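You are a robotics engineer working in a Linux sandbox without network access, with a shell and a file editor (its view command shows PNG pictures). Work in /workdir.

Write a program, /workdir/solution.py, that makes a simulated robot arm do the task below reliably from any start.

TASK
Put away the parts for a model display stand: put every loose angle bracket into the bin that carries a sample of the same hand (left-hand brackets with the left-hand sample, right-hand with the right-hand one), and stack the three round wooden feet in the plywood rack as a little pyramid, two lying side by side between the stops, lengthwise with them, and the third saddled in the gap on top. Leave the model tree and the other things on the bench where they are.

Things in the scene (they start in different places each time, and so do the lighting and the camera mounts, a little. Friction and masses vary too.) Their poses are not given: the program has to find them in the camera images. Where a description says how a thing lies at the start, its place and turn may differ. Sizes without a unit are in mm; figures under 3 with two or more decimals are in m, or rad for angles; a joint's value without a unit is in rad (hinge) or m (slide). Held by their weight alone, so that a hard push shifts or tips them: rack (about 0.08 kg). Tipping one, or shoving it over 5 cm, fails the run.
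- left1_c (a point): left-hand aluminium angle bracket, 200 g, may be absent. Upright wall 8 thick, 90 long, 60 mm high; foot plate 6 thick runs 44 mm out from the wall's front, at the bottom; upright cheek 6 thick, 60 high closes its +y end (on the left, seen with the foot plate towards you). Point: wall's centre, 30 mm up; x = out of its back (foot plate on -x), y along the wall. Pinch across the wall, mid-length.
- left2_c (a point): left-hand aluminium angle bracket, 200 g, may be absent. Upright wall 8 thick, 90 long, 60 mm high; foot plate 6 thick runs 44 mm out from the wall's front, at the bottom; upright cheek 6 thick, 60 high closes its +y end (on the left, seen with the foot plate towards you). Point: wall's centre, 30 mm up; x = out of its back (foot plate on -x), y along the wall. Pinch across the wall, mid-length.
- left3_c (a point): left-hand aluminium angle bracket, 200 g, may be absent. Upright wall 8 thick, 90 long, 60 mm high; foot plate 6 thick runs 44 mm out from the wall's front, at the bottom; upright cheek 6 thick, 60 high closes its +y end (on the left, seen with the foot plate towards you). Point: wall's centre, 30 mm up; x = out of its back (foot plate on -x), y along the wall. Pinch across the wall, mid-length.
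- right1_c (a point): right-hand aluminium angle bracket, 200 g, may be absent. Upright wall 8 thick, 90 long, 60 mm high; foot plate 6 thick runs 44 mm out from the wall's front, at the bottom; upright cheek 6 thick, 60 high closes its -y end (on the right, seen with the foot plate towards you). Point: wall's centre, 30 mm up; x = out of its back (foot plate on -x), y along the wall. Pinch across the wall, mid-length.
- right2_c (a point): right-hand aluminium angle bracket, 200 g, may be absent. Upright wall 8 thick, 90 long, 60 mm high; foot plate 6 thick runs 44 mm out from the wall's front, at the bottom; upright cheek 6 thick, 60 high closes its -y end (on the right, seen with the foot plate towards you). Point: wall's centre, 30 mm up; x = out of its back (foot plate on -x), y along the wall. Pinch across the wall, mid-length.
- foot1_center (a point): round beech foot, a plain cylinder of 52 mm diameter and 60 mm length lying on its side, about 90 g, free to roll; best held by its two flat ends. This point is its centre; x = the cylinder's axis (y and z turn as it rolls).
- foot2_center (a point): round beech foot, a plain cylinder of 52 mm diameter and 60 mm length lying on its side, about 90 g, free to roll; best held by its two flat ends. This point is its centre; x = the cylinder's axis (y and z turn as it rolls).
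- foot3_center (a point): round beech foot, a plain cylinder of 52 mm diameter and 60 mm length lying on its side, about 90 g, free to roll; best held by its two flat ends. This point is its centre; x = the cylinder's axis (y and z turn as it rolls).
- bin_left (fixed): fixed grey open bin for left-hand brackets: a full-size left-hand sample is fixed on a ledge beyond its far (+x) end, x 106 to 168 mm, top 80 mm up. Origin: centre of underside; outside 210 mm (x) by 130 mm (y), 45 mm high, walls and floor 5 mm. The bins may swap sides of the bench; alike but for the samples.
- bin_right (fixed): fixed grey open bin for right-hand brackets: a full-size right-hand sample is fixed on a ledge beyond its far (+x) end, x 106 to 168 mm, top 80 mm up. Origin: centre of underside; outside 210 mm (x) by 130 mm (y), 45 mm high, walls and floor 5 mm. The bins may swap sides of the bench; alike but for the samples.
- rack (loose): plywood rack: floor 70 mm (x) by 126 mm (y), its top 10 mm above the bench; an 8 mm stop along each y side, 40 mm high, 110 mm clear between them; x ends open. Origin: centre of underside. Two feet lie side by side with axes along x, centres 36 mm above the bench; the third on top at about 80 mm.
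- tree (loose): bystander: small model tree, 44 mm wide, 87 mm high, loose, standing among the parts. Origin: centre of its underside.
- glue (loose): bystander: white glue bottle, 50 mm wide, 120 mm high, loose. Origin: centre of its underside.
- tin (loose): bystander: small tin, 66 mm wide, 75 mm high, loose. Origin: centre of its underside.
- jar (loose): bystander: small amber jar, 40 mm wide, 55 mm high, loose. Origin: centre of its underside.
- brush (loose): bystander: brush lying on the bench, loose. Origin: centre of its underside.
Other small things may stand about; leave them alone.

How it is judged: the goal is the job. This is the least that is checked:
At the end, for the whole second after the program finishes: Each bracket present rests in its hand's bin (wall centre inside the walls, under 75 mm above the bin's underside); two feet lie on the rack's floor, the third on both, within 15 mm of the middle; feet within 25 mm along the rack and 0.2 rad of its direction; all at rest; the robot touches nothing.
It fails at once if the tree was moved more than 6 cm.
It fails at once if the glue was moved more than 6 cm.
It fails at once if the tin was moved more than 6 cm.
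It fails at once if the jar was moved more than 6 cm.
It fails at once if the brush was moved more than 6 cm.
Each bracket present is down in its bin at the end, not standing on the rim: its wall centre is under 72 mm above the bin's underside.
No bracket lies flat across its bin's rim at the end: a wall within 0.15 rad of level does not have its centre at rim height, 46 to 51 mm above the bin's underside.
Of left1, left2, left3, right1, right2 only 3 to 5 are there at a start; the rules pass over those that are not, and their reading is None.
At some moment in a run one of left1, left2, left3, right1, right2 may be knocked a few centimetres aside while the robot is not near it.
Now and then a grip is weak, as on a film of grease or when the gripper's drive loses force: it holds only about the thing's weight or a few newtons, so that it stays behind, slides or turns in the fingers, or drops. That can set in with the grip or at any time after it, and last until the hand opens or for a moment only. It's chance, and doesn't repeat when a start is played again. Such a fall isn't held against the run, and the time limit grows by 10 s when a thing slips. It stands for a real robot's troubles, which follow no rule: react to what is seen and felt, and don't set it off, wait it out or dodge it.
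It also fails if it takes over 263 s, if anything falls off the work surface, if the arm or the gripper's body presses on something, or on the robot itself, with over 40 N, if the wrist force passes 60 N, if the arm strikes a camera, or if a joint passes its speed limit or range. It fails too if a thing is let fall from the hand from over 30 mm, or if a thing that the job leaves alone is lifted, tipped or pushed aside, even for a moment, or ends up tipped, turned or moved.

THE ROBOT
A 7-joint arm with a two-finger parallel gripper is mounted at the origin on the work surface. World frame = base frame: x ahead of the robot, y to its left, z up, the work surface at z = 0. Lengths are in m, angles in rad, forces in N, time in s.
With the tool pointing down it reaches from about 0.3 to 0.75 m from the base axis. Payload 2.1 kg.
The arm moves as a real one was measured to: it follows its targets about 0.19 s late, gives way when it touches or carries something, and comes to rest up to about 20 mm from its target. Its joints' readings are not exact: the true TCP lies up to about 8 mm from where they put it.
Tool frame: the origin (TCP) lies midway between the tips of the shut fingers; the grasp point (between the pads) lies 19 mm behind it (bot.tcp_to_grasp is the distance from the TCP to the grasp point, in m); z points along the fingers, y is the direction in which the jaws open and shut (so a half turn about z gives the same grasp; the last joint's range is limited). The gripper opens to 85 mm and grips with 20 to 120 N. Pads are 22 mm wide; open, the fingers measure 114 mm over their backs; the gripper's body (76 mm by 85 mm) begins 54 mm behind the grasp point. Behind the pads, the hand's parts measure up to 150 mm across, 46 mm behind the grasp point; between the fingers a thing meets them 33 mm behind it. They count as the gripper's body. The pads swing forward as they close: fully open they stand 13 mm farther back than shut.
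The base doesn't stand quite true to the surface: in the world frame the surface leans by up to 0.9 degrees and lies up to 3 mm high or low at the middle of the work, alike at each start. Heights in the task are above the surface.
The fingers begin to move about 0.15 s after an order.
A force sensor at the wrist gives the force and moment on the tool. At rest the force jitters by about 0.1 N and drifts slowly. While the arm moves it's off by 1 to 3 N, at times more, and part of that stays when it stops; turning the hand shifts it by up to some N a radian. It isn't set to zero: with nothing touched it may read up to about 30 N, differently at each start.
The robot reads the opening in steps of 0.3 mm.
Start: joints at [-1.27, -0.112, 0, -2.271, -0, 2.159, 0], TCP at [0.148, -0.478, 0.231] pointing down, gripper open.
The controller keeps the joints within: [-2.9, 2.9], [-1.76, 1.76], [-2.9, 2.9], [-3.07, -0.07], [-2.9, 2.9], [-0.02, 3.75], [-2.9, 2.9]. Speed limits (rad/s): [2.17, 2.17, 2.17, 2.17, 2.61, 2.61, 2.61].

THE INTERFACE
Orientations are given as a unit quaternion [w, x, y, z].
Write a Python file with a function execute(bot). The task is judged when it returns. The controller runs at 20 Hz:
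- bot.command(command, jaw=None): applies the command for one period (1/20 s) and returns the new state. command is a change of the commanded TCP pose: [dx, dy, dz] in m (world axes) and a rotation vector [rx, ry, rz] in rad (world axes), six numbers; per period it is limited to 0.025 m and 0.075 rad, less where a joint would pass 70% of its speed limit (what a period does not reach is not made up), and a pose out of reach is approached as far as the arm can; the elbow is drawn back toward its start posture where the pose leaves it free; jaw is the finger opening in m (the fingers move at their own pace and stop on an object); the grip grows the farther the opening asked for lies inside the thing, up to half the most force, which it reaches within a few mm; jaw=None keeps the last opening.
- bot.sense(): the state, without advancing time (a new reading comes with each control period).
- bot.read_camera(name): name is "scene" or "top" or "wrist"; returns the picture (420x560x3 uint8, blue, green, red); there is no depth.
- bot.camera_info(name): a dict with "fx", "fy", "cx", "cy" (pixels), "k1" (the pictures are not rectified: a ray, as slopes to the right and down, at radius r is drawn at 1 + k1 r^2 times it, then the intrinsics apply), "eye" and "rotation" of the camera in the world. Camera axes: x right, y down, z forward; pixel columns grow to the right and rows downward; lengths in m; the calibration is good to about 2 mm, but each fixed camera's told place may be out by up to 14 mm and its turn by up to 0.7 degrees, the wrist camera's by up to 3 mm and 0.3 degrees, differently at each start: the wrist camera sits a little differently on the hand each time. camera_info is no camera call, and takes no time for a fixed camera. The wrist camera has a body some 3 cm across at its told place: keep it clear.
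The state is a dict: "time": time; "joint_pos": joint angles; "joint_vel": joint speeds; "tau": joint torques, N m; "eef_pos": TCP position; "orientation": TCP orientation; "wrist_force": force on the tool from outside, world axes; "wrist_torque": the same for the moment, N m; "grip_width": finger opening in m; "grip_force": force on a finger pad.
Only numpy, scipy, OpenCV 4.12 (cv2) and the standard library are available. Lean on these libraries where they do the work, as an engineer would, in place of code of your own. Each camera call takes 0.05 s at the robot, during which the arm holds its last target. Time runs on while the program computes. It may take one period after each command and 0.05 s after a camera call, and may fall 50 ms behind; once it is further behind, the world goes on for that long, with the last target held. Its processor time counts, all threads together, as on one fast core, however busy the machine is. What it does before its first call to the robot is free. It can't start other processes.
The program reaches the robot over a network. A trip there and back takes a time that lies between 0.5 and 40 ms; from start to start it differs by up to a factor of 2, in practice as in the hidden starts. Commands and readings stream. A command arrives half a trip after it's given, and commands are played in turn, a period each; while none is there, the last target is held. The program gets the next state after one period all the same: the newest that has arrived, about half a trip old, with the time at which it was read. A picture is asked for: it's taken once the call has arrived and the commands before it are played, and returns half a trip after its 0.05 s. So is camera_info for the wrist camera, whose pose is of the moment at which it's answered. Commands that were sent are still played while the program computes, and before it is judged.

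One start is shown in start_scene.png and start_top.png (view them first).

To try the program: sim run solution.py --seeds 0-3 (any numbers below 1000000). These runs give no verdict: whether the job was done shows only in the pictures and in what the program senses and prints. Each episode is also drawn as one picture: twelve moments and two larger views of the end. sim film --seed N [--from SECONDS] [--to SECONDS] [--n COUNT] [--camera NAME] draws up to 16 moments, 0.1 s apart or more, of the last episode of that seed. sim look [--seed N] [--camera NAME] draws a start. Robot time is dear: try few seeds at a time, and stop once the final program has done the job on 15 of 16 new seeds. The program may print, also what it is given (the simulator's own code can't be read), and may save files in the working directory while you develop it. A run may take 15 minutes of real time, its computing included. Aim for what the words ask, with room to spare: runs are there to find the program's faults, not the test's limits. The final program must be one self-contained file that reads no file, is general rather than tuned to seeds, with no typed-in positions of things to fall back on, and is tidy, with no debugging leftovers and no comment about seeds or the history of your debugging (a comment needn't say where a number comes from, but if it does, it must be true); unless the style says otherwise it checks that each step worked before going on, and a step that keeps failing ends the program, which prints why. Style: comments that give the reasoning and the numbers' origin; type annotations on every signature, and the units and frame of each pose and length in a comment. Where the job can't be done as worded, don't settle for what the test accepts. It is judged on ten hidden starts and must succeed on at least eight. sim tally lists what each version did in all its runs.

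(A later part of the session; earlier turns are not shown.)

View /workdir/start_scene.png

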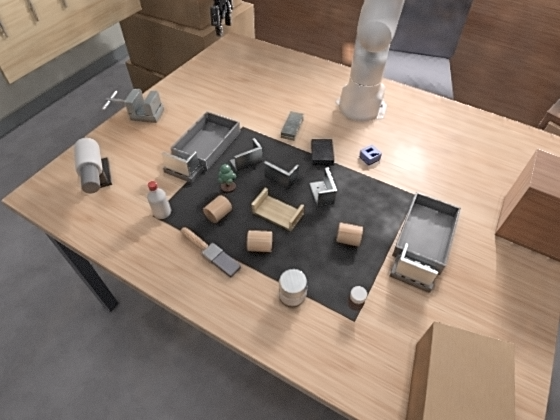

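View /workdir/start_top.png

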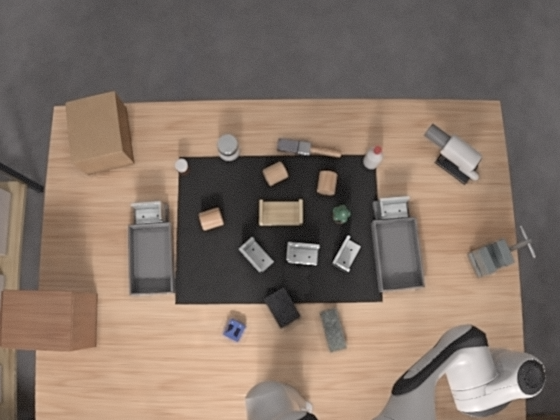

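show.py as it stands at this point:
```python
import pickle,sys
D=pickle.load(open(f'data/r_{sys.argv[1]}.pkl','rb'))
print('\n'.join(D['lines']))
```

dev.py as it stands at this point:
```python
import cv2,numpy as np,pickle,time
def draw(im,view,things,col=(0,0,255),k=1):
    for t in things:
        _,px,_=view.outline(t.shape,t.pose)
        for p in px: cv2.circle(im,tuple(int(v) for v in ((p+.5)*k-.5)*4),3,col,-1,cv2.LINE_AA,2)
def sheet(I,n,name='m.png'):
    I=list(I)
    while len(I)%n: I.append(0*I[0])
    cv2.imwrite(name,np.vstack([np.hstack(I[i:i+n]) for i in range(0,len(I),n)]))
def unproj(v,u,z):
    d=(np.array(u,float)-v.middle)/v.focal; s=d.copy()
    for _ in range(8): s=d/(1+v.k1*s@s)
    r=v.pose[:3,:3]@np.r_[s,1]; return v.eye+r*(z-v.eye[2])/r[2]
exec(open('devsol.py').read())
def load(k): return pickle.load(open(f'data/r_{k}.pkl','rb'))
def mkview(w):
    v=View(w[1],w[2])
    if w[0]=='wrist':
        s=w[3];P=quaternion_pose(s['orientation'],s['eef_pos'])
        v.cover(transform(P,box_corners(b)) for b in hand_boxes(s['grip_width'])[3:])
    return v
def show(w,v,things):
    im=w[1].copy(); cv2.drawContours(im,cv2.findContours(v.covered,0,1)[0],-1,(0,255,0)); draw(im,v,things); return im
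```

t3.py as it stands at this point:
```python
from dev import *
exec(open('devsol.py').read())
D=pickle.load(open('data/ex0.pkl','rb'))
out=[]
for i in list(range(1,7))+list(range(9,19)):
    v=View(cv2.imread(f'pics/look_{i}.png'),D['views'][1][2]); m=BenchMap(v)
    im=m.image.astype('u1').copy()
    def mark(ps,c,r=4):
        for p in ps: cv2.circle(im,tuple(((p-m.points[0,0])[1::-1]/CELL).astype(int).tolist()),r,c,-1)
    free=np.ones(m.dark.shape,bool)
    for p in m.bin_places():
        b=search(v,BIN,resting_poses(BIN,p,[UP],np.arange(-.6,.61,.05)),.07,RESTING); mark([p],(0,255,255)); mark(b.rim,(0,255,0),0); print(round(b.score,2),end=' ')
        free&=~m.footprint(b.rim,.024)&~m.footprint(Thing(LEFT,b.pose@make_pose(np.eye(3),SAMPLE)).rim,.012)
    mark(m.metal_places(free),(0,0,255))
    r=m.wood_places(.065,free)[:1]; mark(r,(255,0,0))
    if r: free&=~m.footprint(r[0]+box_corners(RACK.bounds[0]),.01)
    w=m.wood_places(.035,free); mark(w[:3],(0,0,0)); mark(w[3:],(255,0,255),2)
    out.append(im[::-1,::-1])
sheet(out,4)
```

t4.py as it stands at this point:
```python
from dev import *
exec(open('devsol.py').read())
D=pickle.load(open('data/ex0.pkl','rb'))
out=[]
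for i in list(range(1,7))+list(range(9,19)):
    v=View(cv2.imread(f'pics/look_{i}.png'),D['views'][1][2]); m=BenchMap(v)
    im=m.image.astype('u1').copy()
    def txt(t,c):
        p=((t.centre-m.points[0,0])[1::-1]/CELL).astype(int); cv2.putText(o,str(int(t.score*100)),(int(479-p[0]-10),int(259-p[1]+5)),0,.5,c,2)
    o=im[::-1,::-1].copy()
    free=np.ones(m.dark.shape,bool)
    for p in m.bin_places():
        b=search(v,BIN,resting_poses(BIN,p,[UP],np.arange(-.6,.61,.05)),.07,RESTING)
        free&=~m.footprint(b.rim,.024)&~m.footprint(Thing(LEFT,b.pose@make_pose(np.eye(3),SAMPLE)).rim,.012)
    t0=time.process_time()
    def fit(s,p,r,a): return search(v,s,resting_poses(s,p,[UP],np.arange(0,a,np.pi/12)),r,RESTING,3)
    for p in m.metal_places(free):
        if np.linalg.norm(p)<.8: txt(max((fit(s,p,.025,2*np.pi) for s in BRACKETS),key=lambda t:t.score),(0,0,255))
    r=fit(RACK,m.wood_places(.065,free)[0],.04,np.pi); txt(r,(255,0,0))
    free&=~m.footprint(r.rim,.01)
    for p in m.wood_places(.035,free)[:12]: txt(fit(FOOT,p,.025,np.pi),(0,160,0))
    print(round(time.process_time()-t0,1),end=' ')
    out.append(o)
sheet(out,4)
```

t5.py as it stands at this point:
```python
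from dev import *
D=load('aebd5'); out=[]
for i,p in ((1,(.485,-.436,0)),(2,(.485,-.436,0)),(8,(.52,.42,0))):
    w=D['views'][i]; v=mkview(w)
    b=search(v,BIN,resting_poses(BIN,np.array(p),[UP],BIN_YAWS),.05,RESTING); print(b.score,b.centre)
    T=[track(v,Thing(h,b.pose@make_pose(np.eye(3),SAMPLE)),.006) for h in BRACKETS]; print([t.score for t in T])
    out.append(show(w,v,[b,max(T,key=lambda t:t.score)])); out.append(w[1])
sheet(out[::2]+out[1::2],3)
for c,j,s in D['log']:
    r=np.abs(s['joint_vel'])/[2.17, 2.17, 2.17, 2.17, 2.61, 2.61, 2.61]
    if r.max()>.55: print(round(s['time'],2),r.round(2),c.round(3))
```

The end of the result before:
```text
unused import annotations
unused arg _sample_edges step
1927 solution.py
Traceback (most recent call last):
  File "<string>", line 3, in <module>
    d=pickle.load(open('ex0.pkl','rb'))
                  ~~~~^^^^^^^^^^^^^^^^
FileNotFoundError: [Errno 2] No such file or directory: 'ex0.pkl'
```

```bash
cd /workdir && sim run solution.py --seeds 200-203; sim tally | tail -2
```

```text
seed 200: ran (140.34 s, 8.39 s of it while the program computed)
  peaks (forces smoothed over 0.04 s; joint_speed as a share of its limit): {'wrist_N': 5.71, 'joint_speed': 0.53}
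  printed:
    done: 2 left-hand and 2 right-hand brackets are in their bins, and the feet are stacked
seed 201: ran (190.07 s, 20.9 s of it while the program computed)
  peaks (forces smoothed over 0.04 s; joint_speed as a share of its limit): {'wrist_N': 4.25, 'joint_speed': 0.52}
  printed:
    105 s: the left-hand bracket could not be set down at home
    121 s: the left-hand bracket could not be set down at home
    138 s: the left-hand bracket could not be set down at home
    155 s: the left-hand bracket could not be set down at home
    171 s: the left-hand bracket could not be set down at home
    187 s: the left-hand bracket could not be set down at home
    stopped: six attempts in a row failed
seed 202: ran (190.37 s, 15.83 s of it while the program computed)
  peaks (forces smoothed over 0.04 s; joint_speed as a share of its limit): {'wrist_N': 7.63, 'joint_speed': 0.52}
  printed:
    109 s: the left-hand bracket was not held firmly and is set down again
    125 s: the left-hand bracket could not be set down at home
    137 s: the left-hand bracket was not held firmly and is set down again
    152 s: the left-hand bracket could not be set down at home
    170 s: the left-hand bracket could not be set down at home
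    188 s: the left-hand bracket could not be set down at home
    stopped: six attempts in a row failed
seed 203: ran (145.38 s, 8.0 s of it while the program computed)
  peaks (forces smoothed over 0.04 s; joint_speed as a share of its limit): {'wrist_N': 5.44, 'joint_speed': 0.52}
  printed:
    122 s: the foot was not held firmly and is set down again
    done: 1 left-hand and 2 right-hand brackets are in their bins, and the feet are stacked
seed 200 drawn, picture: /workdir/pics/film_34_200.png
seed 201 drawn, picture: /workdir/pics/film_34_201.png
seed 202 drawn, picture: /workdir/pics/film_34_202.png
seed 203 drawn, picture: /workdir/pics/film_34_203.png
4 run
version 18, devsol.py: 4 runs, on seeds 100-103; peak wrist force 7 N, highest fall 5 mm, largest shift of a thing to be left alone 0 mm
version 19, solution.py as it stands: 4 runs, on seeds 200-203; peak wrist force 8 N, highest fall 0 mm, largest shift of a thing to be left alone 0 mm
```

View /workdir/pics/film_34_201.png

View /workdir/pics/film_34_202.png

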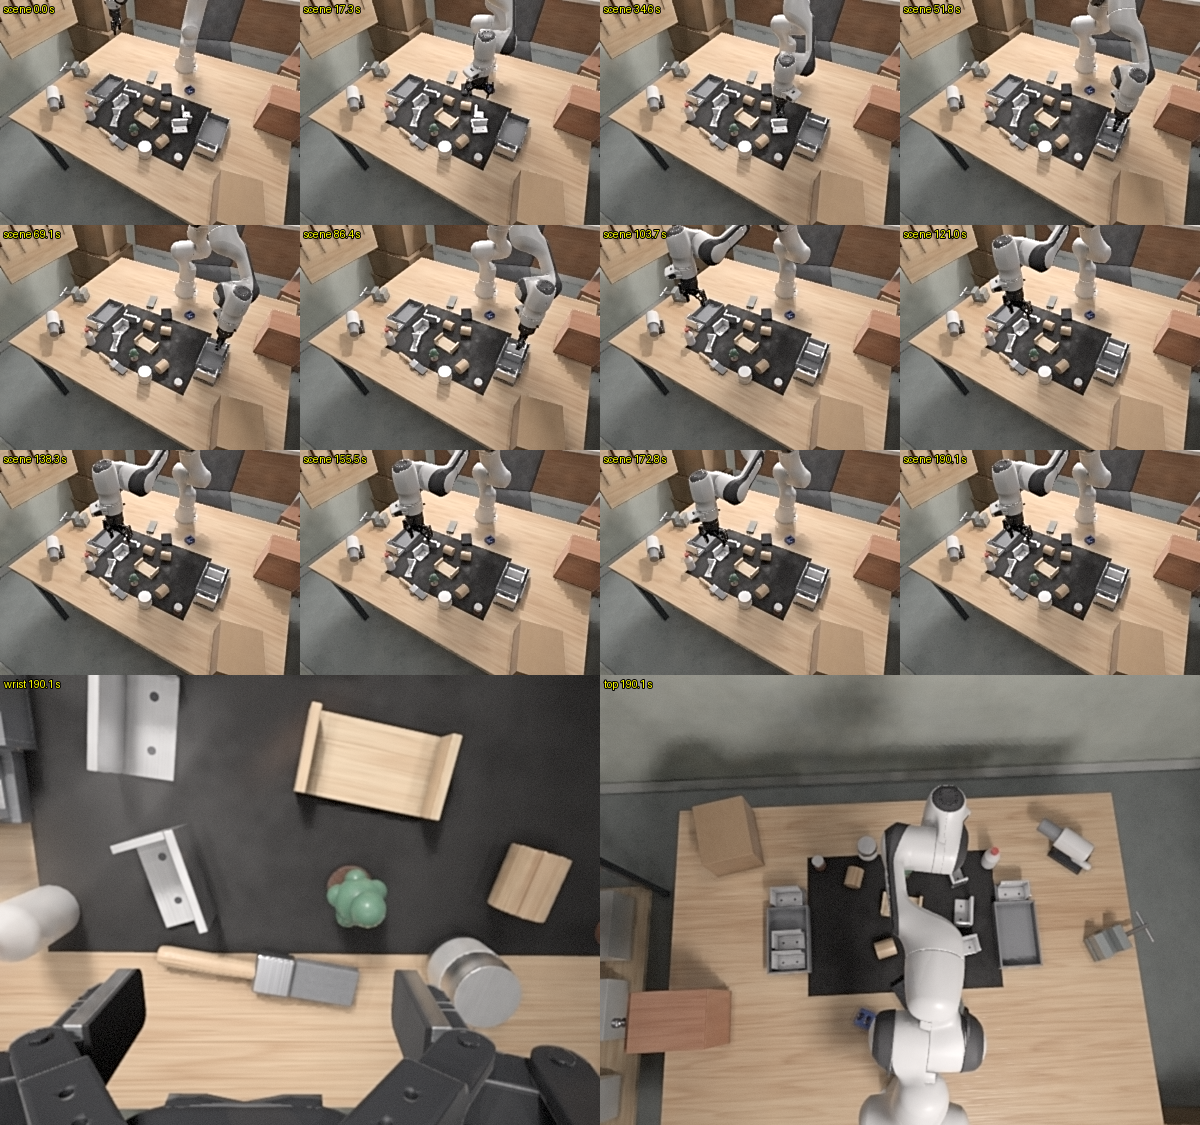

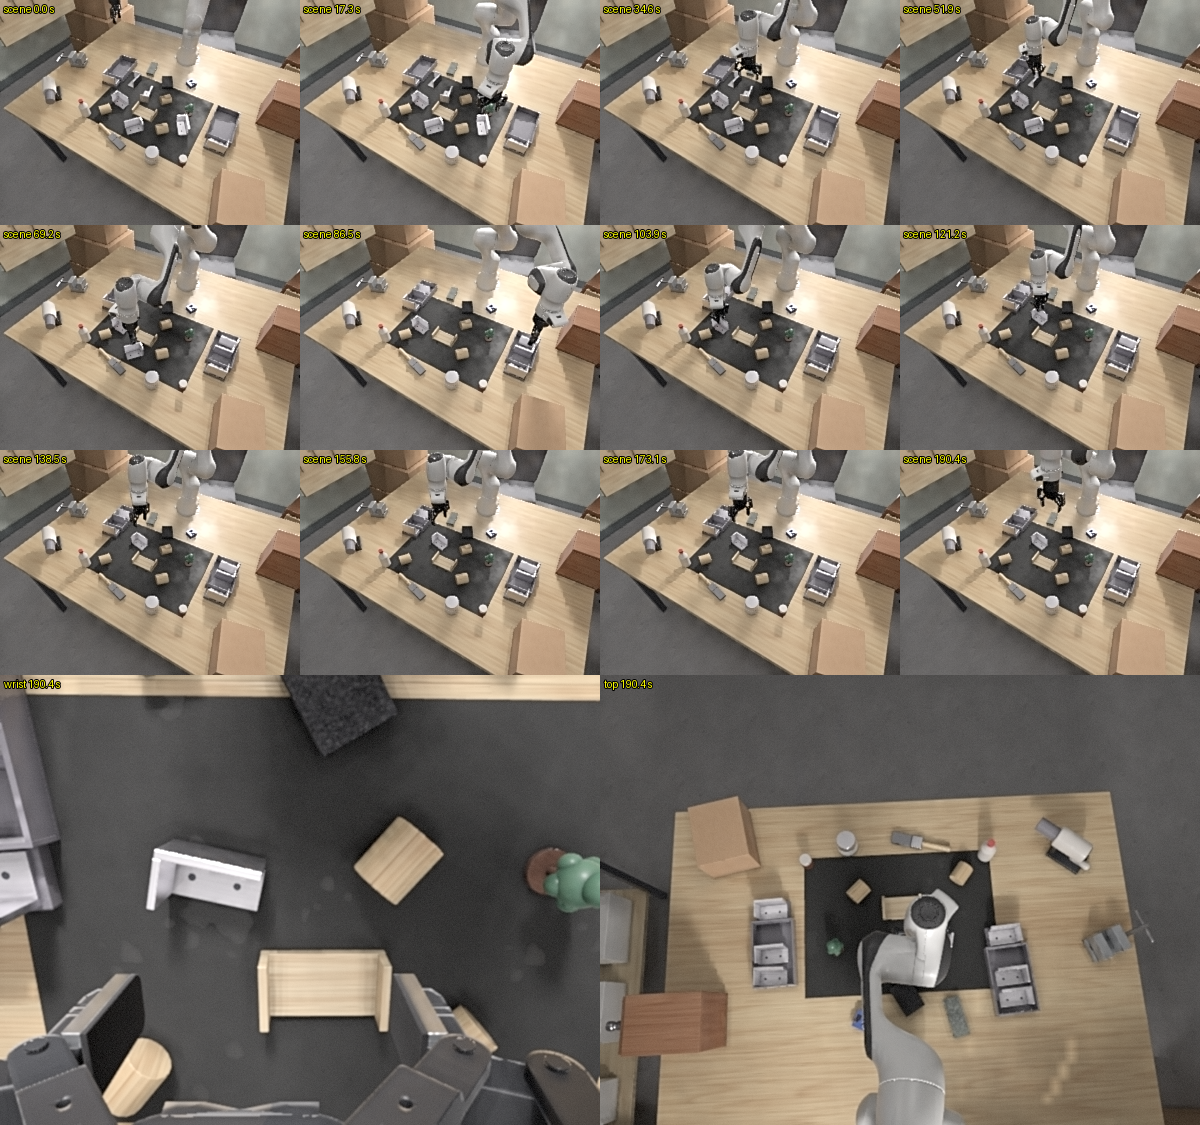

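```bash
cd /workdir && cat > inj_dump.py <<'EOF'
import pickle as _p
_sf=Job.spot_for
def _spot(self,load):
    r=_sf(self,load); w=self.world
    if r is None and load.part.shape is not FOOT:
        b=w.bins[load.part.shape]
        _p.dump(dict(name=load.part.shape.name,in_hand=load.in_hand,width=load.width,bin=b.pose,obst=w.obstacles(load.part),clutter=w.clutter,yaw=self.arm.aim.yaw,parts=[(p.shape.name,p.pose) for p in w.contents(b)]),open(f'data/spot_{int(abs(b.pose[0,3])*1e3)}.pkl','wb'))
        raise GiveUp('dump')
    return r
Job.spot_for=_spot
EOF
cat devsol.py inj_dump.py > x.py; sim run x.py --seeds 201-202; ls -t data | head -4
```

```text
seed 201: ran (189.19 s, 12.01 s of it while the program computed)
  peaks (forces smoothed over 0.04 s; joint_speed as a share of its limit): {'wrist_N': 5.88, 'joint_speed': 0.52}
  printed:
    156 s: the foot could not be held by its ends where it lay, and was moved
    169 s: the foot was not held firmly and is set down again
    done: 3 left-hand and 2 right-hand brackets are in their bins, and the feet are stacked
    saved 0bd06
seed 202: ran (83.91 s, 5.58 s of it while the program computed)
  peaks (forces smoothed over 0.04 s; joint_speed as a share of its limit): {'wrist_N': 5.18, 'joint_speed': 0.52}
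  printed:
    stopped: dump
    saved c6140
seed 201 drawn, picture: /workdir/pics/film_36_201.png
seed 202 drawn, picture: /workdir/pics/film_36_202.png
2 run
r_0bd06.pkl
r_c6140.pkl
spot_448.pkl
r_40314.pkl
```

```bash
cd /workdir && python show.py 0bd06 | grep -e released -e lowered -e "in hand" | head -24; python show.py c6140 | tail -62; cat > t3.py <<'EOF'
from dev import *
d=pickle.load(open('data/spot_448.pkl','rb')); inv=np.linalg.inv(d['bin'])
np.set_printoptions(precision=4,suppress=True)
for n,p in d['parts']:
    t=Thing(LEFT,inv@p); print(n,t.rim.min(0),t.rim.max(0),rotation_vector(t.pose[:3,:3]))
print(d['in_hand'],d['width'])
o=transform(inv,d['obst']); im=np.full((700,1000,3),255,'u1')
for q in o[np.argsort(o[:,2])]: cv2.circle(im,(int(400+q[0]*2500),int(350-q[1]*2500)),2,(int(255-q[2]*2000),0,int(q[2]*2000)),-1)
cv2.imwrite('m.png',im)
EOF
python t3.py
```

View /workdir/m.png

```text
23.3 v11 in hand 0.713 [-1.1 1.1 0.2] [-0.006 0.003 0.002] 60.236
26.9 v12 in hand 0.646 [0.1 0.3 -1.3] [-0.001 0.003 0.002] 60.225
30.1 v12 lowered [0.1 0.2 1.8] True 61.414
32.8 v13 released 0.780 [2.0 0.2 0.2] [-0.066 0.000 0.035]
38.7 v15 in hand 0.724 [2.7 1.1 1.0] [0.003 0.003 -0.005] 61.057
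43.7 v16 in hand 0.686 [0.3 0.4 1.3] [-0.002 -0.008 0.004] 60.870
47.2 v16 lowered [0.724 0.277 -0.075] True 61.386
49.9 v17 released 0.856 [2.4 -0.6 0.9] [-0.004 -0.001 0.036]
57.8 v19 in hand 0.723 [-0.8 1.5 2.5] [0.001 -0.003 0.004] 60.078
62.3 v20 in hand 0.616 [0.0 -0.0 3.7] [0.005 -0.011 -0.001] 65.392
66.0 v20 lowered [-0.264 0.194 -0.884] True 68.297
68.7 v21 released 0.832 [10.6 -0.2 0.6] [0.063 -0.000 0.036]
76.3 v23 in hand 0.767 [-1.0 1.1 2.3] [0.006 -0.003 0.005] 60.157
79.6 v24 in hand 0.713 [0.450 -0.236 0.416] [0.002 -0.007 -0.006] 59.977
82.8 v24 lowered [0.215 -0.237 -0.512] True 61.006
85.5 v25 released 0.764 [-0.1 -2.0 0.0] [-0.062 -0.002 0.035]
91.2 v27 in hand 0.669 [4.5 1.0 2.0] [0.013 -0.004 -0.005] 59.587
93.6 v28 in hand 0.705 [-0.267 -0.041 -0.654] [-0.005 -0.005 0.000] 59.685
97.2 v28 lowered [0.256 0.350 -0.567] True 60.526
99.9 v29 released 0.754 [0.6 -1.8 -0.2] [0.005 -0.002 0.035]
108.9 v32 in hand 0.845 [-1.5 1.3 3.0] [0.008 -0.000 0.001] 64.624
111.3 v33 in hand 0.796 [0.324 -0.056 0.285] [-0.009 0.000 0.004] 64.504
114.0 v33 lowered [0.5 -0.1 -3.2] True 64.920
127.4 v37 in hand 0.837 [-1.7 1.1 2.7] [0.010 0.000 -0.004] 64.533
6.9 v3 identify [0.694 -0.016 0.003] right-hand bracket [0.697 -0.016 0.032] [0.545 0.838]
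6.9 v3 identify [0.679 -0.221 0.000] foot [0.683 -0.219 0.027] [0.898]
9.3 v4 identify [0.242 -0.167 0.006] left-hand bracket [0.241 -0.167 0.035] [0.431 0.431]
11.7 v5 identify [0.634 0.118 0.004] foot [0.642 0.122 0.030] [0.923]
11.7 v5 identify [0.561 0.203 0.006] left-hand bracket [0.568 0.206 0.041] [0.934 0.731]
13.7 v6 bin [0.457 0.400 0.034] 0.515 0.719 0.517
13.7 v6 align [1.0 0.0 0.0 -0.0 1.0 0.0] [-0.0 -9.0 2.0 2.0 -0.0 1.0 -2.0 -1.0 -0.0 -0.0 2.0 3.0 -1.0 -1.0 3.0 1.0 1.0 -2.0 -2.0 -2.0 -2.0 -1.0]
16.1 v7   refresh foot 0.802 [-1.3 5.8 0.4]
16.1 v7 twin 0.622
16.1 v7 aim_at left-hand bracket 0.907 [0.567 0.212 0.037] [-1.8 6.2 -3.5]
18.6 v7 at grasp [0.7 0.2 -0.5 -0.1 -1.5 -1.5] 0.008 0.030 [0.001 -0.003 0.000] 0.581 0.025
19.0 v7 closed 0.007 61.550
19.0 v7 withdrawal [0.000 0.000 0.000]
19.9 v8 in hand 0.676 [-0.3 2.4 3.5] [0.002 0.007 -0.008] 61.334
19.9 v8 carry [0.146 0.146 0.146 0.146 0.146 0.146 0.125 0.125] [0.415 0.405 0.052] -1.513 [0.009 0.027 0.000]
23.9 v9 in hand 0.660 [0.396 0.114 0.381] [-0.001 -0.008 0.007] 61.259
23.9 v9   refresh bin 0.447 [-10.2 -1.7 0.4]
27.6 v9 lowered [0.4 -0.1 -5.6] True 62.154
30.3 v10   refresh bin 0.387 [3.0 11.2 -3.2]
30.3 v10 released 0.806 [4.0 0.7 -1.8] [-0.062 0.000 0.033]
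33.8 v11   refresh rack 0.752 [-1.6 7.4 2.2]
33.8 v11   refresh foot 0.919 [1.2 5.9 -0.4]
33.8 v11 twin 0.686
33.8 v11 aim_at right-hand bracket 0.850 [0.465 -0.071 0.034] [2.2 5.9 -3.3]
36.6 v11 at grasp [0.9 -0.4 0.1 -2.1 1.0 0.5] 0.008 0.030 [-0.004 -0.001 0.000] 0.246 0.028
37.0 v11 closed 0.007 60.609
37.0 v11 withdrawal [0.000 0.000 0.000]
38.0 v12 in hand 0.681 [-0.7 2.3 3.0] [0.003 0.005 0.001] 60.324
38.0 v12 carry [0.116 0.119 0.120 0.120 0.120 0.120 0.116 0.116] [0.292 -0.358 0.039] -1.484 [0.009 0.005 0.000]
41.4 v13 in hand 0.631 [-0.6 5.7 1.4] [0.037 0.037 0.001] 60.293
41.4 v13   refresh bin 0.727 [-2.4 4.5 0.7]
44.8 v13 lowered [0.3 0.1 1.3] True 61.160
47.4 v14   refresh bin 0.755 [-0.6 -1.3 -0.0]
47.4 v14 released 0.748 [6.2 -1.1 1.2] [-0.054 -0.002 0.036]
49.8 v15 twin 0.558
49.8 v15 aim_at left-hand bracket 0.805 [0.394 -0.204 0.035] [-1.6 2.5 -2.1]
52.4 v15 at grasp [-0.0 -1.2 1.1 -7.9 -0.4 1.7] 0.008 0.030 [-0.004 -0.001 0.000] -0.025 0.050
52.8 v15 closed 0.007 59.862
52.8 v15 withdrawal [0.000 0.000 0.000]
53.8 v16 in hand 0.710 [-0.6 1.6 1.6] [0.001 0.003 -0.003] 59.484
53.8 v16 carry [0.121 0.121 0.121 0.143 0.121 0.126 0.126 0.126] [0.468 0.406 0.048] -1.524 [0.003 -0.007 0.000]
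58.5 v17 in hand 0.654 [0.549 0.765 0.929] [0.010 -0.011 0.007] 59.470
58.5 v17   refresh bin 0.527 [1.6 -0.1 -1.9]
62.2 v17 lowered [0.7 0.6 -3.3] True 60.009
64.9 v18   refresh bin 0.398 [4.8 2.1 0.1]
64.9 v18   refresh left-hand bracket 0.660 [-6.2 10.5 2.0]
64.9 v18 released 0.791 [3.1 0.1 -0.5] [0.001 -0.000 0.035]
67.6 v19   refresh rack 0.802 [0.1 -2.7 -0.0]
67.6 v19 twin 0.599
67.6 v19 aim_at right-hand bracket 0.907 [0.695 -0.012 0.033] [-1.9 3.5 1.6]
70.5 v19 at grasp [2.1 -0.1 -0.4 0.0 0.9 -0.7] 0.008 0.030 [-0.002 -0.001 0.000] -0.714 0.045
70.8 v19 closed 0.007 63.323
70.8 v19 withdrawal [0.000 0.000 0.000]
71.8 v20 in hand 0.682 [-3.2 2.1 3.0] [0.001 0.004 -0.003] 61.445
71.8 v20 carry [0.116 0.117 0.117 0.117 0.116 0.116 0.122 0.127] [0.358 -0.347 0.041] 1.658 [-0.002 0.003 0.000]
76.2 v21 in hand 0.714 [0.236 -0.320 0.269] [0.002 -0.009 -0.006] 61.328
76.2 v21   refresh bin 0.638 [4.9 4.3 0.2]
79.7 v21 lowered [0.212 0.058 -0.124] True 62.200
82.4 v22   refresh bin 0.655 [-0.423 -0.505 -0.494]
82.4 v22   refresh right-hand bracket 0.788 [0.066 -0.238 0.592]
82.4 v22 released 0.769 [1.0 -3.5 1.3] [0.013 -0.004 0.036]
## stopped: dump
left-hand bracket [-0.025  -0.0452  0.0044] [0.0272 0.045  0.0647] [0.0034 0.0013 0.0008]
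left-hand bracket [-0.0966 -0.0354  0.0051] [-0.0384  0.0581  0.0654] [ 0.0021 -0.0015 -0.0704]
[[-0.     -1.     -0.      0.0074]
 [-1.     -0.      0.      0.    ]
 [-0.      0.     -1.      0.    ]
 [ 0.      0.      0.      1.    ]] 0.008
```

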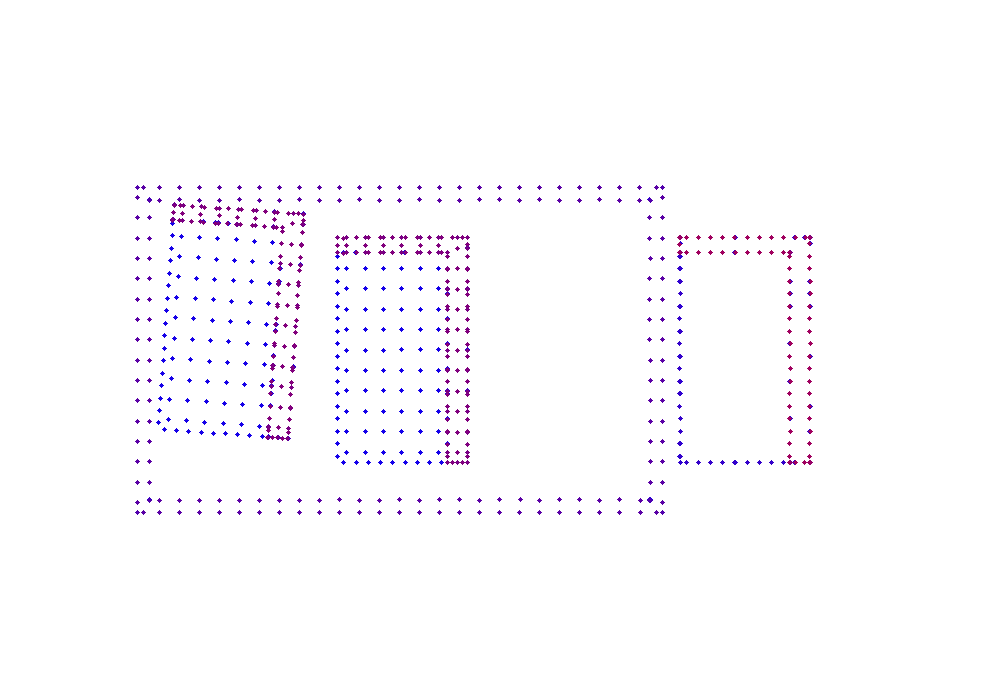

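```bash
cd /workdir && cat vf.py; python show.py 0bd06 | sed -n '/^5[0-9]\./,/^7[0-9]\./p'; python vf.py c6140:9,10,17,18 0bd06:20,21
```

View /workdir/m.png

```text
# redo recorded follow() fits with the current code and draw them
from dev import *
import sys
SH={s.name:s for s in(LEFT,RIGHT,FOOT,RACK,BIN)}
def th(d): return Thing(SH[d[0]],d[1],d[2])
def redo(D,fit):
    i,pose,cov,a,b,on,rad=fit; w=D['views'][i]; v=View(w[1],w[2]); v.pose=pose; v.covered=np.unpackbits(cov).reshape(420,560)
    v=v.without([th(o).rim for o in on]); st=th(a); st.pose=shifted(st.pose,UP*(th(b).centre[2]-st.centre[2]))
    return v,track(v,st,rad),th(b)
if __name__=='__main__':
  out=[]
  for arg in sys.argv[1:]:
    k,idx=arg.split(':'); D=load(k)
    for i in map(int,idx.split(',')):
        T=[];v0=None
        for f in D['fits']:
            if f[0]==i:
                v,n,o=redo(D,f); T.append(n); v0=v0 or v
                print(k,i,n.shape.name,round(o.score,2),'->',round(n.score,2),np.round((n.centre-o.centre)*1e3,1))
        out.append(show(D['views'][i],v0,T) if T else D['views'][i][1])
  sheet(out,3)
53.6 v18   refresh rack 0.822 [-1.0 2.0 -0.0]
53.6 v18 twin 0.497
53.6 v18 aim_at left-hand bracket 0.757 [0.668 -0.161 0.032] [-1.0 2.6 -0.3]
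56.4 v18 at grasp [2.2 -0.8 0.2 -2.1 -0.3 0.3] 0.008 0.030 [-0.002 -0.001 0.000] 0.340 0.041
56.8 v18 closed 0.007 60.382
56.8 v18 withdrawal [0.000 0.000 0.000]
57.8 v19 in hand 0.723 [-0.8 1.5 2.5] [0.001 -0.003 0.004] 60.078
57.8 v19 carry [0.131 0.144 0.144 0.144 0.132 0.119 0.138 0.138] [0.562 0.374 0.043] -1.547 [-0.004 -0.003 0.000]
62.3 v20 in hand 0.616 [0.0 -0.0 3.7] [0.005 -0.011 -0.001] 65.392
62.3 v20   refresh bin 0.545 [8.3 0.1 0.5]
66.0 v20 lowered [-0.264 0.194 -0.884] True 68.297
68.7 v21   refresh bin 0.614 [-8.2 -0.6 -0.2]
68.7 v21   refresh left-hand bracket 0.657 [1.0 -0.0 -0.2]
68.7 v21 released 0.832 [10.6 -0.2 0.6] [0.063 -0.000 0.036]
72.1 v22   refresh right-hand bracket 0.859 [-1.5 1.8 -2.2]
c6140 9 bin 0.45 -> 0.46 [ 0.2 -0.  -0.5]
c6140 10 bin 0.39 -> 0.43 [ 0.6 -6.  -1. ]
c6140 10 left-hand bracket 0.81 -> 0.84 [-0.  -0.1 -0.8]
c6140 17 bin 0.53 -> 0.53 [ 0. -0. -0.]
c6140 18 bin 0.4 -> 0.39 [-0.1 -0.  -0.2]
c6140 18 left-hand bracket 0.66 -> 0.68 [-0.2 -0.1 -0.7]
c6140 18 left-hand bracket 0.79 -> 0.82 [-0.  -0.1 -0.8]
0bd06 20 bin 0.55 -> 0.58 [ 0.1 -0.1 -1. ]
0bd06 21 bin 0.61 -> 0.64 [ 0.  -0.2 -0.9]
0bd06 21 left-hand bracket 0.66 -> 0.68 [-0.3 -0.2 -0.9]
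0bd06 21 left-hand bracket 0.83 -> 0.84 [-0.  -0.1 -0.6]
```

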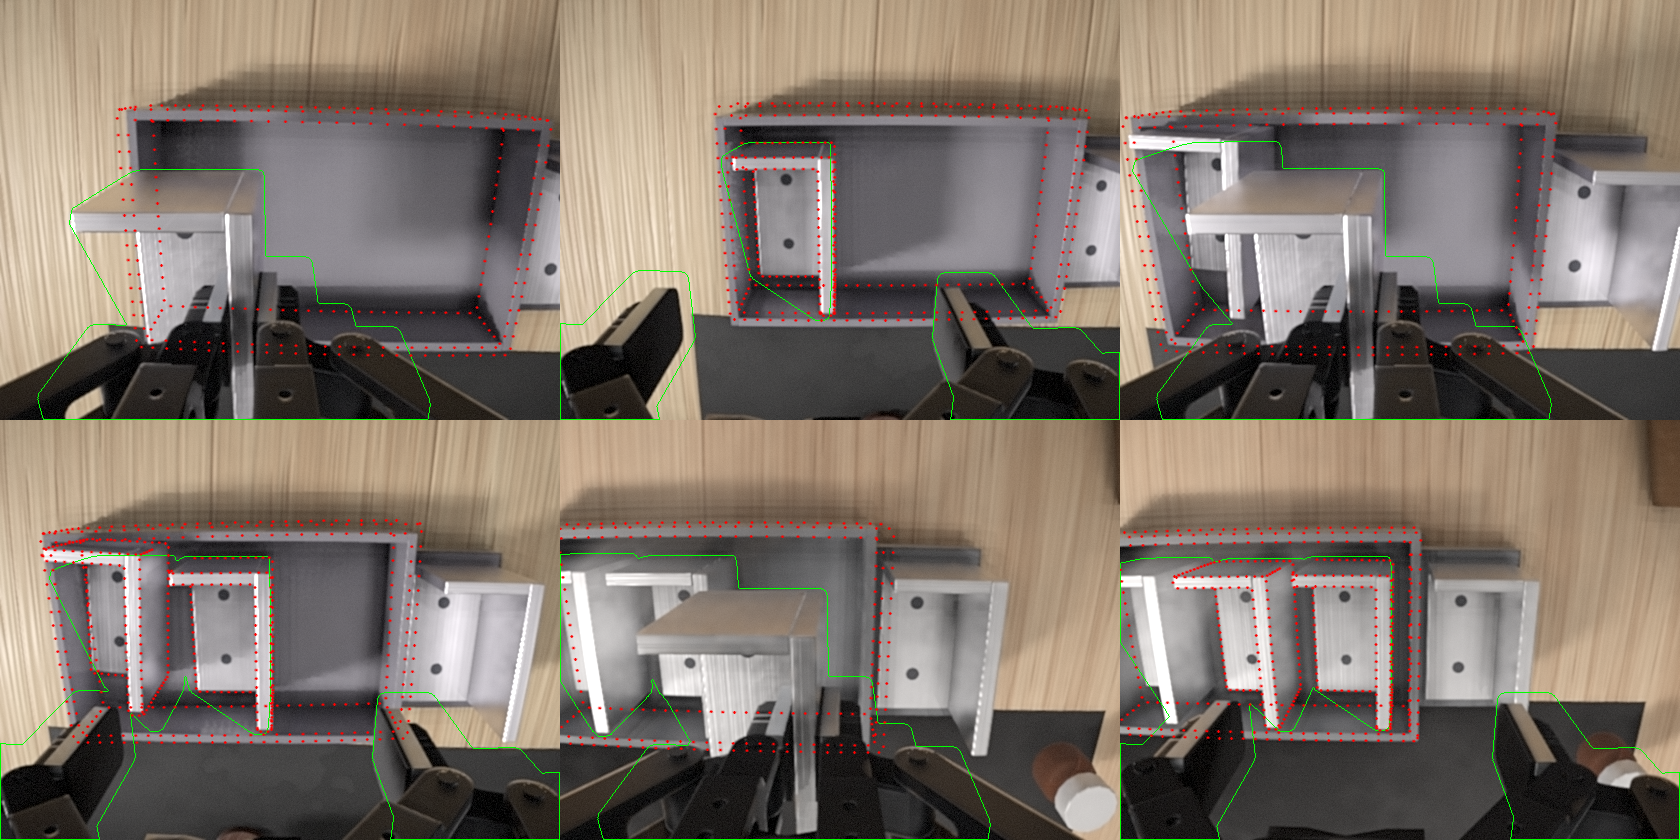

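```bash
cd /workdir && cat > t4.py <<'EOF'
from dev import *
import glob,os
def comb(hand): return Shape('bin','grey',np.vstack([BIN.boxes,hand.boxes+SAMPLE]),0.006)
C={h:comb(h) for h in BRACKETS}
out=[]
for f in sorted(glob.glob('data/r_*.pkl')):
    k=f[7:12]; d=load(k)
    for l in d.get('lines',[]):
        if ' bin [' not in l: continue
        i=int(l.split()[1][1:]); c=np.array(l.split('[')[1].split(']')[0].split(),float)
        w=d['views'][i]
        if w[3]['eef_pos'][2]<.24: i-=1; w=d['views'][i]
        v=mkview(w); place=np.r_[c[:2],.003]
        a=search(v,BIN,resting_poses(BIN,place,[UP],BIN_YAWS),.05,RESTING,tries=12,peaks=3)
        r=[]
        for h in BRACKETS:
            P=[turned(shifted(a.pose,UP*(z-a.pose[2,3])),a.levelling,a.centre) for z in(-.004,.002,.008)]
            r.append(search(v,C[h],P,.012,RESTING,tries=12,step=.0025,peaks=4))
        b=max(r,key=score_of)
        print(k,i,'logged',c,l.split(']')[1].split()[0],'| redo',(a.pose[:3,3]*1e3).round(1),round(a.score,2),'| comb',((b.pose-a.pose)[:3,3]*1e3).round(1),[round(x.score,2) for x in r], round(judge(v,BIN,b.pose),2))
        if k in('c6140',): out+=[show(w,v,[a]),show(w,v,[b])]
sheet([cv2.resize(o,None,fx=1.6,fy=1.6) for o in out],2)
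EOF
python t4.py
```

View /workdir/m.png

```text
068e2 1 logged [ 0.473 -0.449  0.026] 0.846 | redo [ 472.3 -449.3    3.6] 0.85 | comb [-0.2 -0.3 -0.2] [0.84, 0.77] 0.85
068e2 7 logged [0.403 0.445 0.031] 0.784 | redo [403.  445.4   8.8] 0.78 | comb [-0.   0.1 -0.2] [0.69, 0.75] 0.78
0bd06 1 logged [ 0.466 -0.374  0.023] 0.788 | redo [ 465.2 -374.     0.6] 0.79 | comb [-0.4 -0.  -0.1] [0.72, 0.79] 0.8
0bd06 7 logged [0.491 0.361 0.029] 0.754 | redo [491.  361.3   6. ] 0.75 | comb [-0.5 -0.1 -0.1] [0.75, 0.69] 0.75
245e2 1 logged [ 0.437 -0.484  0.023] 0.695 | redo [ 4.364e+02 -4.851e+02  4.000e-01] 0.7 | comb [-0.1 -0.2 -0.3] [0.71, 0.64] 0.7
245e2 7 logged [0.509 0.433 0.029] 0.566 | redo [510.6 437.    5.2] 0.61 | comb [-0.2  0.5 -0.5] [0.59, 0.65] 0.61
40314 1 logged [ 0.39  -0.472  0.024] 0.727 | redo [ 389.8 -472.4    1.7] 0.72 | comb [-0.4  0.  -0.2] [0.69, 0.74] 0.73
40314 6 logged [0.49  0.463 0.031] 0.678 | redo [490.1 463.1   8.2] 0.68 | comb [-0.4 -0.   0.3] [0.7, 0.65] 0.68
436f1 1 logged [ 0.558 -0.419  0.024] 0.729 | redo [ 557.1 -420.5    1.5] 0.73 | comb [-0.7 -0.2 -0. ] [0.75, 0.68] 0.74
436f1 6 logged [0.532 0.425 0.031] 0.678 | redo [532.2 428.8   1.1] 0.57 | comb [ 0.6 -3.5  6.9] [0.64, 0.68] 0.67
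5c34a 1 logged [ 0.462 -0.38   0.024] 0.712 | redo [ 461.4 -379.2    1.9] 0.72 | comb [-1.  -1.6 -2.7] [0.68, 0.72] 0.71
5c34a 7 logged [0.487 0.355 0.026] 0.577 | redo [487.8 358.1   6.1] 0.61 | comb [-0.   1.4 -2.8] [0.66, 0.6] 0.62
60a11 1 logged [ 0.476 -0.426  0.021] 0.745 | redo [ 475.3 -426.9   -1.4] 0.74 | comb [-0.6 -0.1 -0.8] [0.67, 0.74] 0.74
60a11 7 logged [0.348 0.354 0.028] 0.741 | redo [348.2 353.9   5.3] 0.73 | comb [-0.3 -0.   0. ] [0.73, 0.68] 0.74
799cb 1 logged [ 0.505 -0.454  0.024] 0.713 | redo [ 505.  -454.9    2.1] 0.71 | comb [-0.6 -0.3 -1.1] [0.71, 0.65] 0.69
799cb 6 logged [0.37  0.423 0.03 ] 0.736 | redo [370.4 422.5   7.8] 0.74 | comb [-0.7  0.1 -0.9] [0.68, 0.73] 0.73
7c4c0 1 logged [ 0.361 -0.345  0.025] 0.772 | redo [ 361.3 -345.5    2.5] 0.77 | comb [-0.5 -0.1 -0.5] [0.76, 0.71] 0.77
7c4c0 6 logged [0.45  0.365 0.031] 0.671 | redo [449.2 376.2   9.2] 0.61 | comb [  0.8 -11.4  -1.3] [0.67, 0.73] 0.72
83aa0 1 logged [ 0.402 -0.335  0.026] 0.675 | redo [ 402.2 -334.4    3.8] 0.68 | comb [-0.1 -1.  -0.8] [0.7, 0.61] 0.69
83aa0 6 logged [0.431 0.459 0.031] 0.644 | redo [431.7 459.3   8.6] 0.65 | comb [-0.3  0.1 -0.2] [0.62, 0.67] 0.65
aebd5 1 logged [ 0.486 -0.435  0.024] 0.707 | redo [ 485.4 -435.8    2. ] 0.71 | comb [-0.5 -0.2 -0.6] [0.65, 0.71] 0.7
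aebd5 8 logged [0.518 0.431 0.039] 0.422 | redo [519.1 426.7   7.6] 0.54 | comb [ 0.2  5.1 -0.2] [0.68, 0.61] 0.66
bbfb3 1 logged [ 0.481 -0.368  0.027] 0.622 | redo [ 480.7 -367.6    4.4] 0.62 | comb [-0.7 -0.3 -0.1] [0.58, 0.65] 0.62
bbfb3 6 logged [0.468 0.348 0.033] 0.636 | redo [468.  353.2   9.4] 0.77 | comb [-0.3 -0.   0.1] [0.77, 0.73] 0.77
c57f1 1 logged [ 0.342 -0.405  0.025] 0.618 | redo [ 342.2 -405.5    2.8] 0.62 | comb [-0.7 -0.4 -0.2] [0.65, 0.59] 0.62
c57f1 5 logged [0.48  0.379 0.03 ] 0.708 | redo [480.7 378.4   7.8] 0.71 | comb [-0.6  0.   0.1] [0.65, 0.7] 0.71
c6140 1 logged [ 0.329 -0.347  0.024] 0.614 | redo [ 328.7 -346.7    1.8] 0.62 | comb [-0.6 -0.5 -1.4] [0.57, 0.65] 0.59
c6140 6 logged [0.457 0.4   0.034] 0.515 | redo [4.618e+02 3.998e+02 3.000e-01] 0.6 | comb [-3.9 -4.1  4.3] [0.66, 0.61] 0.62
e0139 1 logged [ 0.447 -0.4    0.023] 0.625 | redo [ 446.8 -399.5    2. ] 0.62 | comb [-1.1 -0.5 -1.3] [0.59, 0.67] 0.61
e0139 5 logged [0.373 0.356 0.03 ] 0.651 | redo [373.2 351.    6.6] 0.7 | comb [-0.8 -0.  -0.1] [0.71, 0.66] 0.69
fa46d 1 logged [ 0.476 -0.38   0.025] 0.763 | redo [ 475.6 -380.6    2.3] 0.76 | comb [-0.9  0.  -0.5] [0.7, 0.76] 0.76
fa46d 6 logged [0.458 0.383 0.035] 0.609 | redo [458.6 381.9   8. ] 0.65 | comb [-1.  -0.2 -0.2] [0.68, 0.62] 0.65
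```

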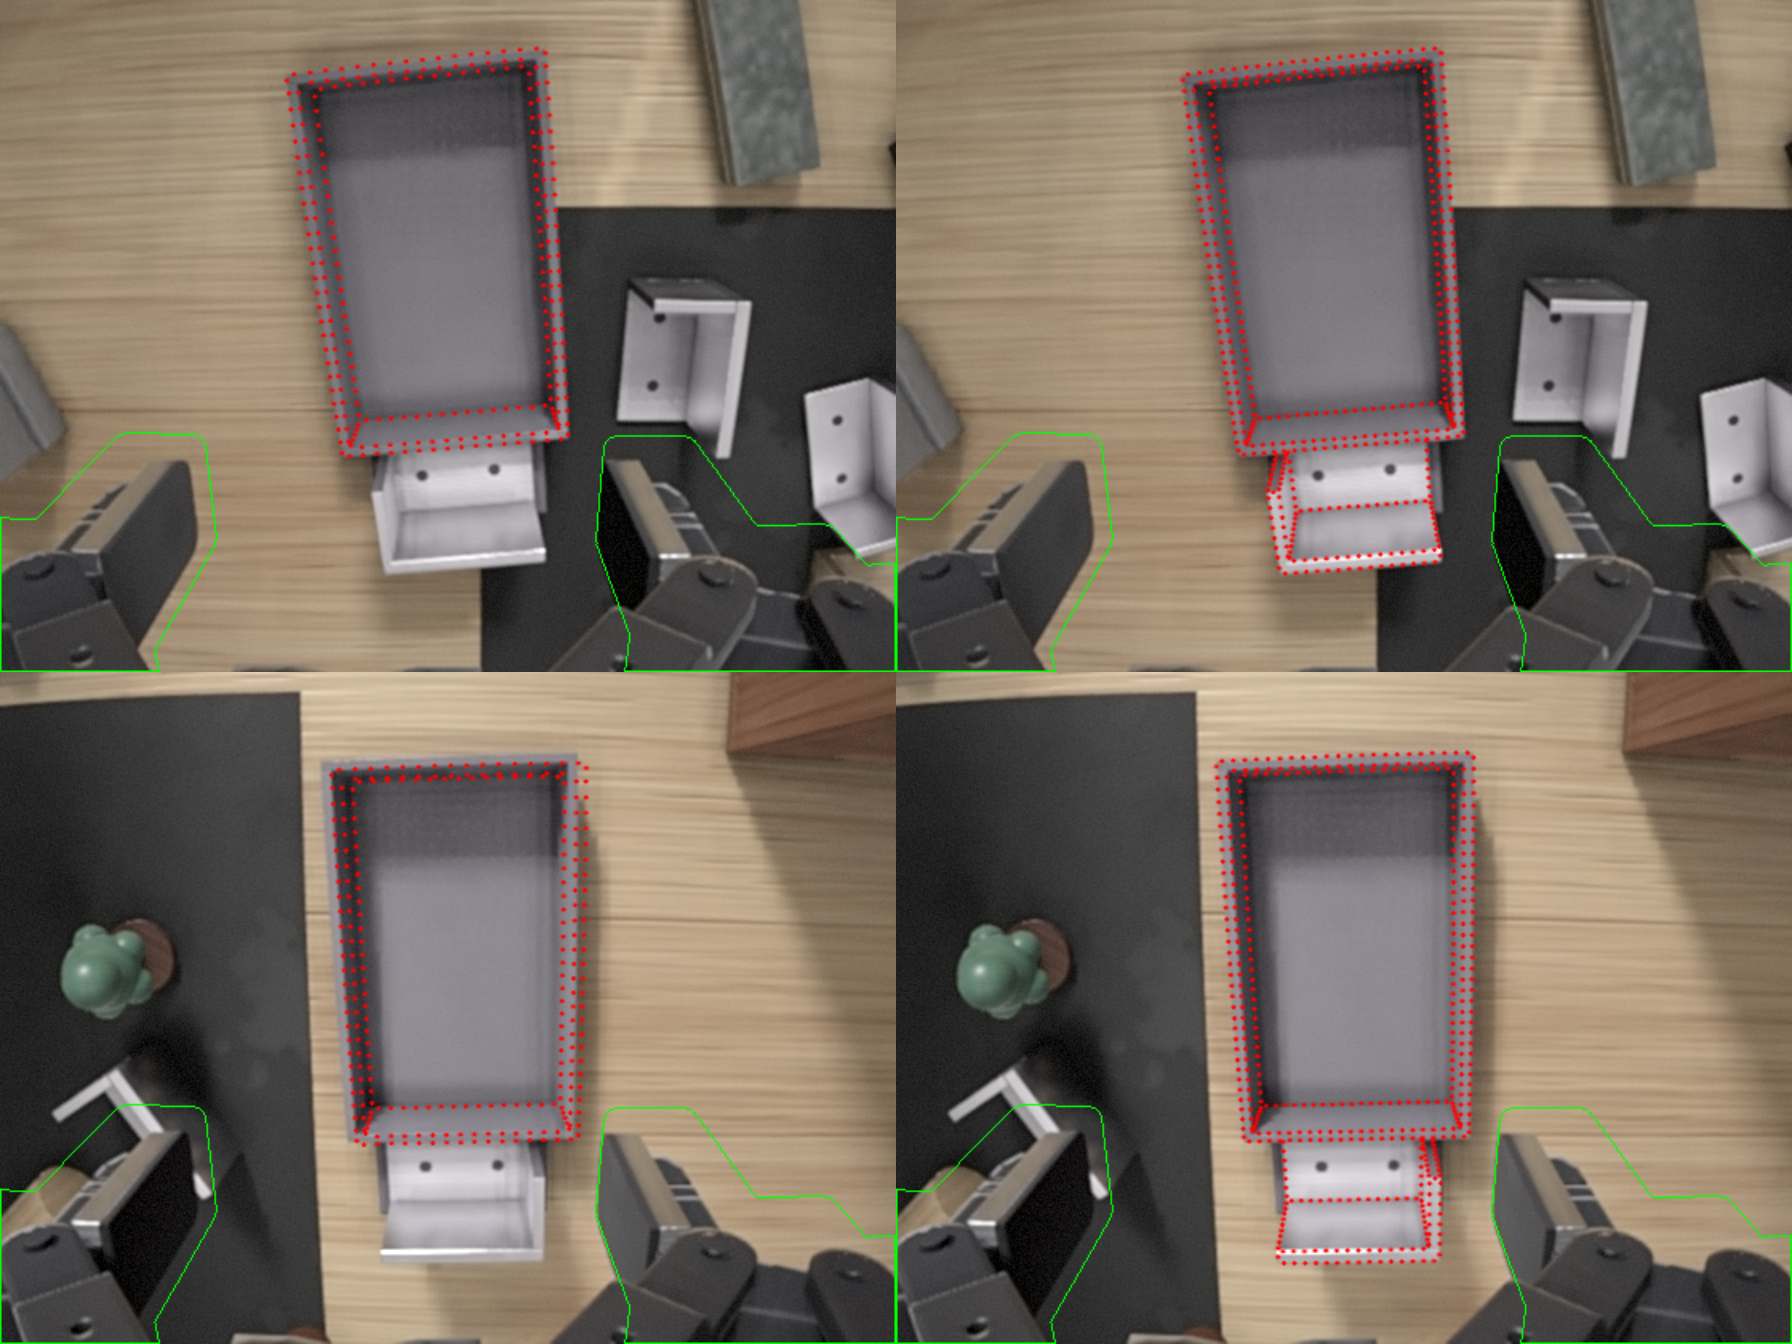

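```bash
cd /workdir && cat > t5.py <<'EOF'
from dev import *
import glob,os,sys
SH={s.name:s for s in(LEFT,RIGHT,FOOT,RACK,BIN)}
def th(d): return Thing(SH[d[0]],d[1],d[2])
def comb(hand): return Shape('bin','grey',np.vstack([BIN.boxes,hand.boxes+SAMPLE]),0.008)
C={h:comb(h) for h in BRACKETS}
def fit(v,st,h,zs,tries,peaks,slack,yaws=(0,)):
    s=turned(st.pose,st.levelling,st.centre)
    P=[shifted(turned(s,turn(UP,a),st.centre),UP*z) for z in zs for a in yaws]
    return search(v,C[h],P,.016,slack,tries=tries,step=.0025,peaks=peaks)
out=[];E=[];T=[]
for f in sorted(glob.glob('data/r_*.pkl')):
    k=f[7:12]; d=load(k); hands={}
    try:
      b=[l for l in d['lines'] if ' bin [' in l]; vote=[float(l.split()[-2])-float(l.split()[-1]) for l in b]
    except Exception: continue
    hands={-1:LEFT,1:RIGHT} if vote[0]>vote[1] else {-1:RIGHT,1:LEFT}
    for i,pose,cov,a,b,on,rad in d.get('fits',[]):
        if a[0]!='bin': continue
        w=d['views'][i]; v=View(w[1],w[2]); v.pose=pose; v.covered=np.unpackbits(cov).reshape(420,560)
        v=v.without([th(o).rim for o in on]); st=th(a); st.pose=shifted(st.pose,UP*(th(b).centre[2]-st.centre[2])); h=hands[np.sign(st.centre[1])]
        v.edge_maps; v.materials
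        tr=fit(v,st,h,(-.006,-.003,0,.003),50,6,RESTING,(0,-.015,.015,-.03,.03))
        t0=time.process_time(); n=fit(v,st,h,(-.004,0,.004),10,3,RESTING,(0,-.025,.025)); T.append(time.process_time()-t0)
        e0=(b[1]-tr.pose)[:3,3]*1e3; e1=(n.pose-tr.pose)[:3,3]*1e3; E.append([np.linalg.norm(e0[:2]),np.linalg.norm(e1[:2])])
        if max(E[-1])>2.5:
            print(k,i,'old',e0.round(1),round(b[2],2),'new',e1.round(1),round(n.score,2),'truth',round(tr.score,2),round(tr.pose[2,3]*1e3,1))
            im=show(w,v,[tr]); cv2.putText(im,f'{k} {i}',(5,20),0,.7,(0,255,255),2); out.append(im)
E=np.array(E); print(len(E),(E>2.5).sum(0),np.median(E,0),np.mean(T))
sheet(out[:16],4)
EOF
python t5.py
```

View /workdir/m.png

```text
0bd06 20 old [9.4 0.7 2.2] 0.55 new [-0.   0.   0.1] 0.62 truth 0.62 3.6
c6140 9 old [-3.1  0.2  5.5] 0.45 new [-0.  0.  0.] 0.54 truth 0.54 6.8
c6140 10 old [-0.7 11.3  2.8] 0.39 new [-0.  0.  0.] 0.6 truth 0.6 6.3
c6140 18 old [3.  3.5 5.6] 0.4 new [-0.  0. -0.] 0.66 truth 0.66 4.9
86 [4 0] [0.27323299 0.01236289] 0.2643105349883726
```

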